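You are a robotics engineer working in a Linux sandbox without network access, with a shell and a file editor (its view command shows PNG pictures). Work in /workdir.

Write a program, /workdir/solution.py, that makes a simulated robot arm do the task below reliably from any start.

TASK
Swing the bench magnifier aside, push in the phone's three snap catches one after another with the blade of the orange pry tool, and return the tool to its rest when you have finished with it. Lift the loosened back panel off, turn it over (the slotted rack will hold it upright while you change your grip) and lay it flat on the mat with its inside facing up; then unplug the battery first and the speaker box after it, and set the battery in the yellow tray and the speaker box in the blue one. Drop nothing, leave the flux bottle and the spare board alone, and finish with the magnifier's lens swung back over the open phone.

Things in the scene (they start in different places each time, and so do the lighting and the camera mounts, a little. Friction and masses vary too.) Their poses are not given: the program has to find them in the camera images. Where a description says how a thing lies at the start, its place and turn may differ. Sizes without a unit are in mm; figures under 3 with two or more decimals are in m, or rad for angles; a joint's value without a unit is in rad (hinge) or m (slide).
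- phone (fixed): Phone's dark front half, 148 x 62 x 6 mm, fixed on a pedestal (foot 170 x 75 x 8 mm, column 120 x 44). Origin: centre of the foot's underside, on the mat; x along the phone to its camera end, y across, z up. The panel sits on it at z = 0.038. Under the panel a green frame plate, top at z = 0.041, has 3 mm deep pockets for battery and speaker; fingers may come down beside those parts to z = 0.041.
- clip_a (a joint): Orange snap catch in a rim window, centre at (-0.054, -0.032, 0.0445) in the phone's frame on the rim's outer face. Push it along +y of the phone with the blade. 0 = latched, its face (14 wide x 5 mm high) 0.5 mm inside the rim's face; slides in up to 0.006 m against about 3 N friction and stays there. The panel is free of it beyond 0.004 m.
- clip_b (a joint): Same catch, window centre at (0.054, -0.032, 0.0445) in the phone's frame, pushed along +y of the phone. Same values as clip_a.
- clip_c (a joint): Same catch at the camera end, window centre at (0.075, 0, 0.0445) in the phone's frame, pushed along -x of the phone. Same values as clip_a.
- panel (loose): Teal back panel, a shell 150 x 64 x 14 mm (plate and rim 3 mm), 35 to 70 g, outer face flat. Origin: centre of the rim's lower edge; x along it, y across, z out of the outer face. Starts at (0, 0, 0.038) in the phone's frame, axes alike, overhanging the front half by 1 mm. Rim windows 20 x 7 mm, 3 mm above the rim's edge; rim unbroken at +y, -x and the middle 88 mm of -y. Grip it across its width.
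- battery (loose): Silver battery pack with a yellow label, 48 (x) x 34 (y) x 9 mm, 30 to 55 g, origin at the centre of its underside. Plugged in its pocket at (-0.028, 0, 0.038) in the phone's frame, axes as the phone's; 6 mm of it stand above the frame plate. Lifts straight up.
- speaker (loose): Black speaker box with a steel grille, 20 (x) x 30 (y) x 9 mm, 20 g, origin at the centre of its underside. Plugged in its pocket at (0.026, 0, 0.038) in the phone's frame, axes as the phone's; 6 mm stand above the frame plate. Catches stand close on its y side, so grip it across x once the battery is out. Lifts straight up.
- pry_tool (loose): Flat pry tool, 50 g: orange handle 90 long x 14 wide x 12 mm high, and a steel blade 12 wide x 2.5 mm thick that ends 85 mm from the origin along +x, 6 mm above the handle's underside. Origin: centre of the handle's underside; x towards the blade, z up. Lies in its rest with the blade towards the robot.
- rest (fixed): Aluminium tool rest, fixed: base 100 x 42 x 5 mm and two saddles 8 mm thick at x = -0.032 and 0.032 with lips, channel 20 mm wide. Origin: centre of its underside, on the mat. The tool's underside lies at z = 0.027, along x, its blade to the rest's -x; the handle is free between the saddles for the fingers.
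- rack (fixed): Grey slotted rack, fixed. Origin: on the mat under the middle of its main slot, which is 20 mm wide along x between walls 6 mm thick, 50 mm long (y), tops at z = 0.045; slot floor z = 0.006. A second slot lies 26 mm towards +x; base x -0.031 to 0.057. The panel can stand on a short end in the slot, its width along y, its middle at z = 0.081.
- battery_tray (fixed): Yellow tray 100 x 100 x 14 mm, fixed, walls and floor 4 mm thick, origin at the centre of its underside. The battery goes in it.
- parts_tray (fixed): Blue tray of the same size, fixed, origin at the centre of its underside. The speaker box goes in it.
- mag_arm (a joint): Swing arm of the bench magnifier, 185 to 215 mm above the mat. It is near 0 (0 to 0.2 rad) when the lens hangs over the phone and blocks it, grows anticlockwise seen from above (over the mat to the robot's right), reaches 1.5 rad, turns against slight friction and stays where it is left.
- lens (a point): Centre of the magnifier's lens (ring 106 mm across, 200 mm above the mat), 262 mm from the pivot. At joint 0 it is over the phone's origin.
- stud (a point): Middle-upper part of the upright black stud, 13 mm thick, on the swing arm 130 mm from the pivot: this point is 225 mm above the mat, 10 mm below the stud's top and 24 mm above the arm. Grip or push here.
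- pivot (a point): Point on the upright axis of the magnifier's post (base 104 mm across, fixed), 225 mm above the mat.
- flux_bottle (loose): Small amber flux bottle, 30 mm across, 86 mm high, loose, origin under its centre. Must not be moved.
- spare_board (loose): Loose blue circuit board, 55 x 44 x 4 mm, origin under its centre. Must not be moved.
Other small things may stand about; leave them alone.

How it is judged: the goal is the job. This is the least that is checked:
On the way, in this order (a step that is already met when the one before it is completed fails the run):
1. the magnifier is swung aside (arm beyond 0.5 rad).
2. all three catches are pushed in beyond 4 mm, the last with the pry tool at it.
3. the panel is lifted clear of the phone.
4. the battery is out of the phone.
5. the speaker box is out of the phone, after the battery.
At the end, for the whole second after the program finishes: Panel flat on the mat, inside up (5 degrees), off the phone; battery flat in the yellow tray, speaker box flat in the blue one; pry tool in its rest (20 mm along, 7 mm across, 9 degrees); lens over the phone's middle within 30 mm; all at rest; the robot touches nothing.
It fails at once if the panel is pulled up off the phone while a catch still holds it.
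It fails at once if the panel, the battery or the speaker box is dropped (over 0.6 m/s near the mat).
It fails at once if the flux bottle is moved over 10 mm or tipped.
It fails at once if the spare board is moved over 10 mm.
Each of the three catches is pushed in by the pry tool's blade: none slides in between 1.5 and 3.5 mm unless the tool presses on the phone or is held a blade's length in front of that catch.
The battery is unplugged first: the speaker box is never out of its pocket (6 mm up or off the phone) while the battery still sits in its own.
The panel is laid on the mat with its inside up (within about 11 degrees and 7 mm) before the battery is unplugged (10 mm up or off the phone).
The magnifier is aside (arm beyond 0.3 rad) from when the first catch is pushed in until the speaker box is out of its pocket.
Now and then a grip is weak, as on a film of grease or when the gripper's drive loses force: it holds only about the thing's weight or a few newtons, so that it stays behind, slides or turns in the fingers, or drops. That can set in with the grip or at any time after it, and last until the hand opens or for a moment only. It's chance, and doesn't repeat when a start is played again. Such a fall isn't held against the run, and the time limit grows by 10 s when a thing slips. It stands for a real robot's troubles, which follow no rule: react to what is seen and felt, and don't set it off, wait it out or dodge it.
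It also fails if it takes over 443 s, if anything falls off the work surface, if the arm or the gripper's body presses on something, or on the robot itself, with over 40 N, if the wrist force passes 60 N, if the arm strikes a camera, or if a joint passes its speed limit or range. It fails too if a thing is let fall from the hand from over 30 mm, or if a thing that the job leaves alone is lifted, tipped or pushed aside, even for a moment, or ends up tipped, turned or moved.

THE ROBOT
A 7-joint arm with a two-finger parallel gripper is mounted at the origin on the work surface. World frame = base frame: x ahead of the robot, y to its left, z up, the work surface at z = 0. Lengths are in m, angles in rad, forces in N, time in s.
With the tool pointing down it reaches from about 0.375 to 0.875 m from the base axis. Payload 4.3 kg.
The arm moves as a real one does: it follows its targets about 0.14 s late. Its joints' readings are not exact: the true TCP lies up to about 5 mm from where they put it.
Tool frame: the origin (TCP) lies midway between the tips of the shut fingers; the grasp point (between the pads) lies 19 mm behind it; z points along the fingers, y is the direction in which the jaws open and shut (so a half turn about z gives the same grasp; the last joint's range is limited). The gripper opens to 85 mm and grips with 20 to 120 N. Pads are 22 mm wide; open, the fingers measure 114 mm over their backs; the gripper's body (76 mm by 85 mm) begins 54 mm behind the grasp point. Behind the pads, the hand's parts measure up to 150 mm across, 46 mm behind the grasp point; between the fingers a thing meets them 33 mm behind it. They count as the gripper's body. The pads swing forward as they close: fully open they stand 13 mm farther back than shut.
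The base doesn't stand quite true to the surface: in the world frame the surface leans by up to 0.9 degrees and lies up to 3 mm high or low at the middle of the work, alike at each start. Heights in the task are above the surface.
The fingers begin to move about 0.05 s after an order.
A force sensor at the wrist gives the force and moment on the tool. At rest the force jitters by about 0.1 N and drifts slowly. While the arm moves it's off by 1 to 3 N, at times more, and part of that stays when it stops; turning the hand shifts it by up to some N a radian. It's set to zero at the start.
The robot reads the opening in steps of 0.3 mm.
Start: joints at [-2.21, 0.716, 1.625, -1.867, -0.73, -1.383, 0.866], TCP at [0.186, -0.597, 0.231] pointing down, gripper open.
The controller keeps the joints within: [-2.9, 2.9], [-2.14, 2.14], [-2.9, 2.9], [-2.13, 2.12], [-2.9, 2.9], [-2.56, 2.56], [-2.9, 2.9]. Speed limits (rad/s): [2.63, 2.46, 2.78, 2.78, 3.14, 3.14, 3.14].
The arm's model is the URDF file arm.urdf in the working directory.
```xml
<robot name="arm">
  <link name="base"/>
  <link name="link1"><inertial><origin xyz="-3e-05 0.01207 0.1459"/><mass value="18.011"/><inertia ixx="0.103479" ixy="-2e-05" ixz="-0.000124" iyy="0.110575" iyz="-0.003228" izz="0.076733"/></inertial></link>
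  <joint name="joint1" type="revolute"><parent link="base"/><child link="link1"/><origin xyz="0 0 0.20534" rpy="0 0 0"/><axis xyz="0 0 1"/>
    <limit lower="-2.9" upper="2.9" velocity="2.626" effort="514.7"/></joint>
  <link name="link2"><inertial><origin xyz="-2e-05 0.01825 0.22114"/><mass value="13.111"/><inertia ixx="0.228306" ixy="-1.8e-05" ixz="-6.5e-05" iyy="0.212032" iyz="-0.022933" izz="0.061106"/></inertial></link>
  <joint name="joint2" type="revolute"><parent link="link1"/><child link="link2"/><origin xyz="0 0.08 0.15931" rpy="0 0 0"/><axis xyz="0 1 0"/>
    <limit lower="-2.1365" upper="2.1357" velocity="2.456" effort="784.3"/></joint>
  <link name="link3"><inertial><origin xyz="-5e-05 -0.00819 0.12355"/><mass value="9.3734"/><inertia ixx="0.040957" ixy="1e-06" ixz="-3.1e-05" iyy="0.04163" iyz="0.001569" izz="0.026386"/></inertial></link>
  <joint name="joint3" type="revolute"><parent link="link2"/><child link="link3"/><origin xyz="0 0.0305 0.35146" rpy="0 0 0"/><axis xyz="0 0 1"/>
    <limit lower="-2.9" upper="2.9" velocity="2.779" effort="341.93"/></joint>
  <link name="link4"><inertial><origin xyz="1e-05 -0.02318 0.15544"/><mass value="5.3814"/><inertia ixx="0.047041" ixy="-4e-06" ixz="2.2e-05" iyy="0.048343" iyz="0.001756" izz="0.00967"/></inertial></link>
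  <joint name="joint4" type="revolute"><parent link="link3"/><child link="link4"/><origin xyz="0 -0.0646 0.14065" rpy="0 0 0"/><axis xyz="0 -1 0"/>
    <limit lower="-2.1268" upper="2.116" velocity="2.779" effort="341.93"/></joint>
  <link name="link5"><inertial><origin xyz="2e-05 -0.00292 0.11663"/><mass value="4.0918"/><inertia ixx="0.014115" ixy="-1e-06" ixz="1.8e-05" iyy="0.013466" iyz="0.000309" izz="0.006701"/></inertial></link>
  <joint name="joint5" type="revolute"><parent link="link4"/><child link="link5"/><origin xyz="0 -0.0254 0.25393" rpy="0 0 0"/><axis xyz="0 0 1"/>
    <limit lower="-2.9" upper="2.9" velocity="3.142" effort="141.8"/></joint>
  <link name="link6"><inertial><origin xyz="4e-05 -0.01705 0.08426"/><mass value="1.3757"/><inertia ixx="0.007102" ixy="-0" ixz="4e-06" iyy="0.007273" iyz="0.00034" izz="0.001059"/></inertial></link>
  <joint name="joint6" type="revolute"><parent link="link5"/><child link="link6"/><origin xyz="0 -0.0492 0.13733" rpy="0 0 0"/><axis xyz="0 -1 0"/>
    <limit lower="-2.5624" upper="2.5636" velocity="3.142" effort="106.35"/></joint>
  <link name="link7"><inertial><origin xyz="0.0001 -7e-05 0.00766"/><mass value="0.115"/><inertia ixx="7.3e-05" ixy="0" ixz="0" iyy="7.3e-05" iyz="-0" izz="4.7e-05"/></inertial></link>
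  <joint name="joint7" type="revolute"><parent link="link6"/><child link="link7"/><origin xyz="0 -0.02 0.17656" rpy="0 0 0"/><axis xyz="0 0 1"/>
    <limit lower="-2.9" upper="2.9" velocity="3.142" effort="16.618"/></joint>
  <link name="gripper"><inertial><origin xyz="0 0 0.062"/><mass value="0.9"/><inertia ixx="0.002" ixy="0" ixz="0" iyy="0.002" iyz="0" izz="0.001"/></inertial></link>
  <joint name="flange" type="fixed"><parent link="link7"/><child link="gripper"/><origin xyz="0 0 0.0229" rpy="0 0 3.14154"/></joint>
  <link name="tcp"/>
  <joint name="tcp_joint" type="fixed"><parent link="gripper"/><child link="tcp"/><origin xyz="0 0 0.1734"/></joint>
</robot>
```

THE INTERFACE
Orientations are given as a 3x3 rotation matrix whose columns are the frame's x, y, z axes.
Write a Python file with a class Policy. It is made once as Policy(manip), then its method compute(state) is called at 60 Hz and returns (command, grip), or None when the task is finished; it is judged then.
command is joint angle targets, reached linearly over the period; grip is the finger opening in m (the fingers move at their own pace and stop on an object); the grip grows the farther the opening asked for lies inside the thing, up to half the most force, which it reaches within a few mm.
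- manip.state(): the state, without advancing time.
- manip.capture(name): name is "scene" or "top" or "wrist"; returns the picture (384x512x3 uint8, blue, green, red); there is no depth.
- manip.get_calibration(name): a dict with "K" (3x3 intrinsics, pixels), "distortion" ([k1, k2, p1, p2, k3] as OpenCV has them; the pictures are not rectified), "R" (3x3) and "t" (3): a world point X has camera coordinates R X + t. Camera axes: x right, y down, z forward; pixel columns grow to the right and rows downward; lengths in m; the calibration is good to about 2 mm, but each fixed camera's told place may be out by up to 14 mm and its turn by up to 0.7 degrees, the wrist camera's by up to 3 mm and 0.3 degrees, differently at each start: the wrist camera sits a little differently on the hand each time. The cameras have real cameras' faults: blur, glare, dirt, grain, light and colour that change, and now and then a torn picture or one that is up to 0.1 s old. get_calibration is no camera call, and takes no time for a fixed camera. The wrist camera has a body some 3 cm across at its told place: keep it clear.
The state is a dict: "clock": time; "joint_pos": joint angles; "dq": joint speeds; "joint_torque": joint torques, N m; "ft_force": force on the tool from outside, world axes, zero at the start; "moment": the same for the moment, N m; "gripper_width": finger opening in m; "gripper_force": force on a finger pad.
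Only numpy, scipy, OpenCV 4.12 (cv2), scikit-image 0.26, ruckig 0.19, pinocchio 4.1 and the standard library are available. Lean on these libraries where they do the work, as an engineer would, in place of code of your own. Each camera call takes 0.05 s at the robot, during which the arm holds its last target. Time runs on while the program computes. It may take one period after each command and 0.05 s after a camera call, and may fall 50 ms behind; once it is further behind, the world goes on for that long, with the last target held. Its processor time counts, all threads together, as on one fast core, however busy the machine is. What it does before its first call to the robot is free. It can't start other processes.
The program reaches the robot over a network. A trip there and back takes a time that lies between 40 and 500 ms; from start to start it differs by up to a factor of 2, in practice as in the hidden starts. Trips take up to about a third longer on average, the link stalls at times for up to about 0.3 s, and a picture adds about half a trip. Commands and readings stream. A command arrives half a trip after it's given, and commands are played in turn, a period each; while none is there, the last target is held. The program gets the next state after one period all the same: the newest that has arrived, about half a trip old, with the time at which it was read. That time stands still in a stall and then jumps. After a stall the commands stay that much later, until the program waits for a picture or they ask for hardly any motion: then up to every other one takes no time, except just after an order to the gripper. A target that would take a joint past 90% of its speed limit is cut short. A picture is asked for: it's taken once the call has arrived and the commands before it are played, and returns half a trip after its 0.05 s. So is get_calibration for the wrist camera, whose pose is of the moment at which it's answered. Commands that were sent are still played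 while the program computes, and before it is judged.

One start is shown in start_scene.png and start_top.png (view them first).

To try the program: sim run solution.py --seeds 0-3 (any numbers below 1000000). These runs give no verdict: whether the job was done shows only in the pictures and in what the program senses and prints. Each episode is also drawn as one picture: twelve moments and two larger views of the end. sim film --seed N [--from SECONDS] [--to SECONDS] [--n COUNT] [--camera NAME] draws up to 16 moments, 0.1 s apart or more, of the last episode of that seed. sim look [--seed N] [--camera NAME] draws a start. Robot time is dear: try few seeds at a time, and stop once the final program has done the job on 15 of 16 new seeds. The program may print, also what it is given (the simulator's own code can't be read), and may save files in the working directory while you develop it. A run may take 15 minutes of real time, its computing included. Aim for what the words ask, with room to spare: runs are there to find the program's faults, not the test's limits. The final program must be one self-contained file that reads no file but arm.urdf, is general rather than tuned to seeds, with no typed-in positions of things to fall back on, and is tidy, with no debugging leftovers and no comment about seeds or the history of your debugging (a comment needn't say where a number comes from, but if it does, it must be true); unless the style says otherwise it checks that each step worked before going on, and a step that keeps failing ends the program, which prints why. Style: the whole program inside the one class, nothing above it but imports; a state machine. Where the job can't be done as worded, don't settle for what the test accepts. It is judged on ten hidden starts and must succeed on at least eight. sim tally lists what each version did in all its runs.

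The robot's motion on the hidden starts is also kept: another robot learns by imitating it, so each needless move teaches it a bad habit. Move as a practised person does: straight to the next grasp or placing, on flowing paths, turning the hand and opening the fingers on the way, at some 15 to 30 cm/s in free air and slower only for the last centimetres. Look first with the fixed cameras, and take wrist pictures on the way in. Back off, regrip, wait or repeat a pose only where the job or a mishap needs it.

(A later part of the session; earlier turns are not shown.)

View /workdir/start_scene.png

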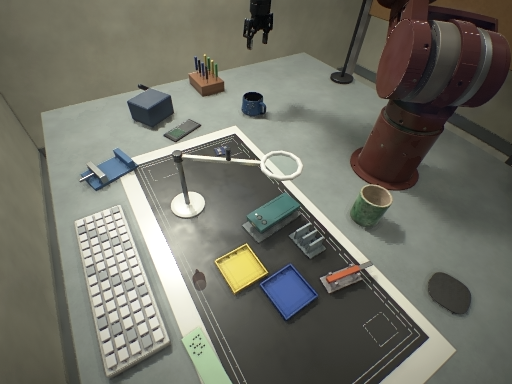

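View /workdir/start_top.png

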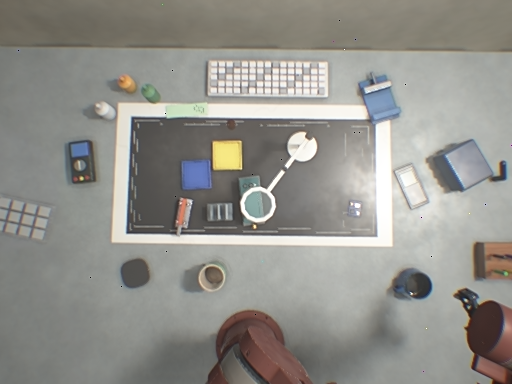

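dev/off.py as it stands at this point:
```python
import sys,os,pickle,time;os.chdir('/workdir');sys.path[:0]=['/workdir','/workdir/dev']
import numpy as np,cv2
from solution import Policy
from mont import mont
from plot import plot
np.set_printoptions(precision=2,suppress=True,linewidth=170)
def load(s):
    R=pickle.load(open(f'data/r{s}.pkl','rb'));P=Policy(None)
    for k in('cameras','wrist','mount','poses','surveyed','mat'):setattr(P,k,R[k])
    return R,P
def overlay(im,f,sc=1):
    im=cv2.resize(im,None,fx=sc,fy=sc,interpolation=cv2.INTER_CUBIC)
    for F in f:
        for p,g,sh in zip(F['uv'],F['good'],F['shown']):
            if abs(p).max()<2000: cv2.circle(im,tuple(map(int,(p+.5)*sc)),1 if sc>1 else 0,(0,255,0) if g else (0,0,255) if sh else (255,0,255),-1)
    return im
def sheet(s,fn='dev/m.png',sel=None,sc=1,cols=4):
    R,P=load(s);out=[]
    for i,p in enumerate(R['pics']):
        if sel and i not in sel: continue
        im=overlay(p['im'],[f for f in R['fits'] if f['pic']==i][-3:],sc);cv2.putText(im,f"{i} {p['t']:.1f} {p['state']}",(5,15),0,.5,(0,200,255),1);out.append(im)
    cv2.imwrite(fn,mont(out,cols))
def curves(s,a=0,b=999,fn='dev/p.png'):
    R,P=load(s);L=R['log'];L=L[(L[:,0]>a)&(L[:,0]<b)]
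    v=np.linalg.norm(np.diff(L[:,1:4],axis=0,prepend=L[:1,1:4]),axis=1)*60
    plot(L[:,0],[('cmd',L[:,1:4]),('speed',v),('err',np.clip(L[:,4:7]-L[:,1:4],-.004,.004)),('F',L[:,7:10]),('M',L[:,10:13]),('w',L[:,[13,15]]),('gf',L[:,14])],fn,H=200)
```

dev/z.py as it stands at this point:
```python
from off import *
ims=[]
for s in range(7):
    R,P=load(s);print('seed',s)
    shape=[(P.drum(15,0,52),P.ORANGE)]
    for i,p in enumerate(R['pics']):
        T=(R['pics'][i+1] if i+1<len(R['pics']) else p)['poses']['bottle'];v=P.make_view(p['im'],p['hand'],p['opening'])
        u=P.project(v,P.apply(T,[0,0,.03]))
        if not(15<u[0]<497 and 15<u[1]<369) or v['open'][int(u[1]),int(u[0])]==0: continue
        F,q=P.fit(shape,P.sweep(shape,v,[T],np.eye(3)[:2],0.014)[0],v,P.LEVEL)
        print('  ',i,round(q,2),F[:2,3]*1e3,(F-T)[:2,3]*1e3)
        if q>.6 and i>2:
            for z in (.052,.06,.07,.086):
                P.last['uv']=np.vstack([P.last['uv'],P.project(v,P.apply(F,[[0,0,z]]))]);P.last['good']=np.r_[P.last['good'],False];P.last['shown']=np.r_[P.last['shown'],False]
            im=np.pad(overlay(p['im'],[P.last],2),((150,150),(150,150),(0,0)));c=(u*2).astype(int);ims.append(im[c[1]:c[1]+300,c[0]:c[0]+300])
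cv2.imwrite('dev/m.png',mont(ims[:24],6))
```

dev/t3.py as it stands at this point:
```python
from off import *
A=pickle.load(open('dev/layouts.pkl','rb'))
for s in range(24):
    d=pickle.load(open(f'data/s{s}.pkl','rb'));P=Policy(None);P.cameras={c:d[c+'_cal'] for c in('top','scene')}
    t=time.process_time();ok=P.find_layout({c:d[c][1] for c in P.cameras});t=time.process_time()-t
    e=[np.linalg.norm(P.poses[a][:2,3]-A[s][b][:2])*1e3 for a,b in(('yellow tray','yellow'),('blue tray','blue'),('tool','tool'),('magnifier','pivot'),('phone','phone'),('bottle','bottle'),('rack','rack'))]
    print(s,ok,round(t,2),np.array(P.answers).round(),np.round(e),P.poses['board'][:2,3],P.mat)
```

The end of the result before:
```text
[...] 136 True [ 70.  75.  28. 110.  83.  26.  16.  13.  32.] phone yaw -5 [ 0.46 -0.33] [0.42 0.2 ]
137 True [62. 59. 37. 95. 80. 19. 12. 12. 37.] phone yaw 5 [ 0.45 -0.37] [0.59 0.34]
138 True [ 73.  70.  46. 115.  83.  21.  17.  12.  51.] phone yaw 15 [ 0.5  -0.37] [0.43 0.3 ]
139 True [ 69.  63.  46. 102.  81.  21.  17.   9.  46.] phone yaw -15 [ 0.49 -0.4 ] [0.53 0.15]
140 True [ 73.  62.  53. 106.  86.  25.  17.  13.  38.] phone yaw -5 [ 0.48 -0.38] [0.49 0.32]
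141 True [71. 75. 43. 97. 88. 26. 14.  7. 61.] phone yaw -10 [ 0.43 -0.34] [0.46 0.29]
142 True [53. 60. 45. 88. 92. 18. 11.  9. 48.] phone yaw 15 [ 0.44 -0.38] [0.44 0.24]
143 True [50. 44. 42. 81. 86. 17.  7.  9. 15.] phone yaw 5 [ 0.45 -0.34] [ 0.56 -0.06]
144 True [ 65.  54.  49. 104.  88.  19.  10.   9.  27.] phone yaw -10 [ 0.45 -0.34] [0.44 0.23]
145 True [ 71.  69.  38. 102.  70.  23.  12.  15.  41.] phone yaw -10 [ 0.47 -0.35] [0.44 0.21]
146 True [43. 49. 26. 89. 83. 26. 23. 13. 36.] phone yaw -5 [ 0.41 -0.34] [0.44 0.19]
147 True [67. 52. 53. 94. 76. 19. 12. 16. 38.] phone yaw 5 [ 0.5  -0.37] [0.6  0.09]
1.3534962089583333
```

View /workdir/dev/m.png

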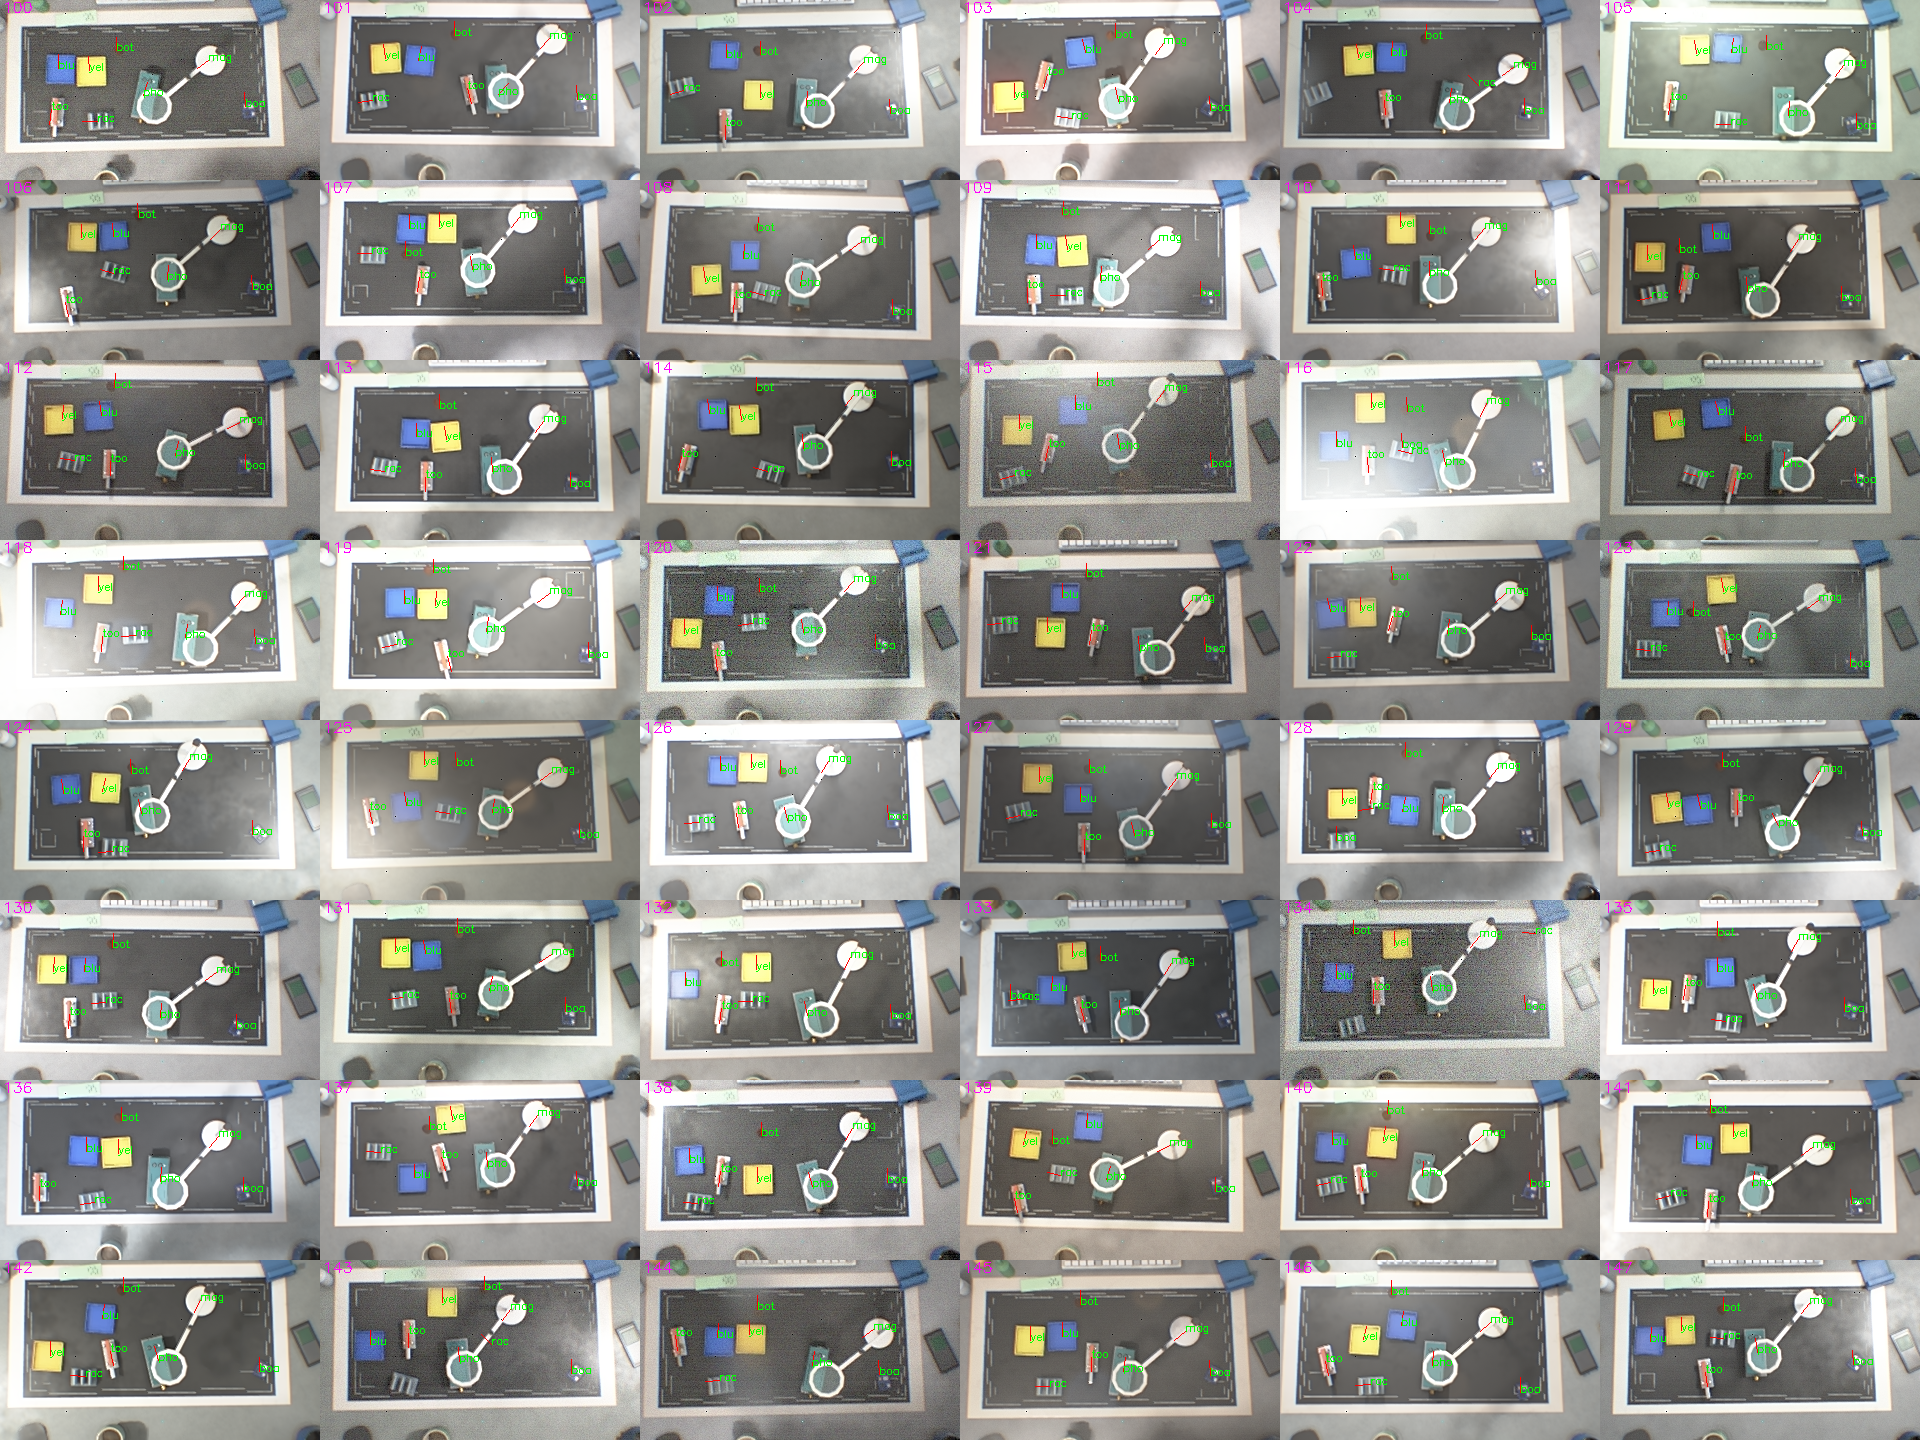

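```bash
cd /workdir/dev; cat > z.py <<'E'
from off import *
ims=[]
for s in (104,128,134,143,116,133,101,129,119,118):
    P=Policy(None)
    d=pickle.load(open(f'data/s{s}.pkl','rb'));P.cameras={c:d[c+'_cal'] for c in('top','scene')}
    for c in P.cameras:
        im=P.plan_view(d[c][0],P.cameras[c],0.042)[0][30:190,30:360][::-1,::-1]
        im=cv2.resize(im,None,fx=1.5,fy=1.5);cv2.putText(im,str(s),(2,12),0,.5,(255,0,255));ims.append(im)
cv2.imwrite('dev/m.png',mont(ims,4))
E
python z.py
```

View /workdir/dev/m.png

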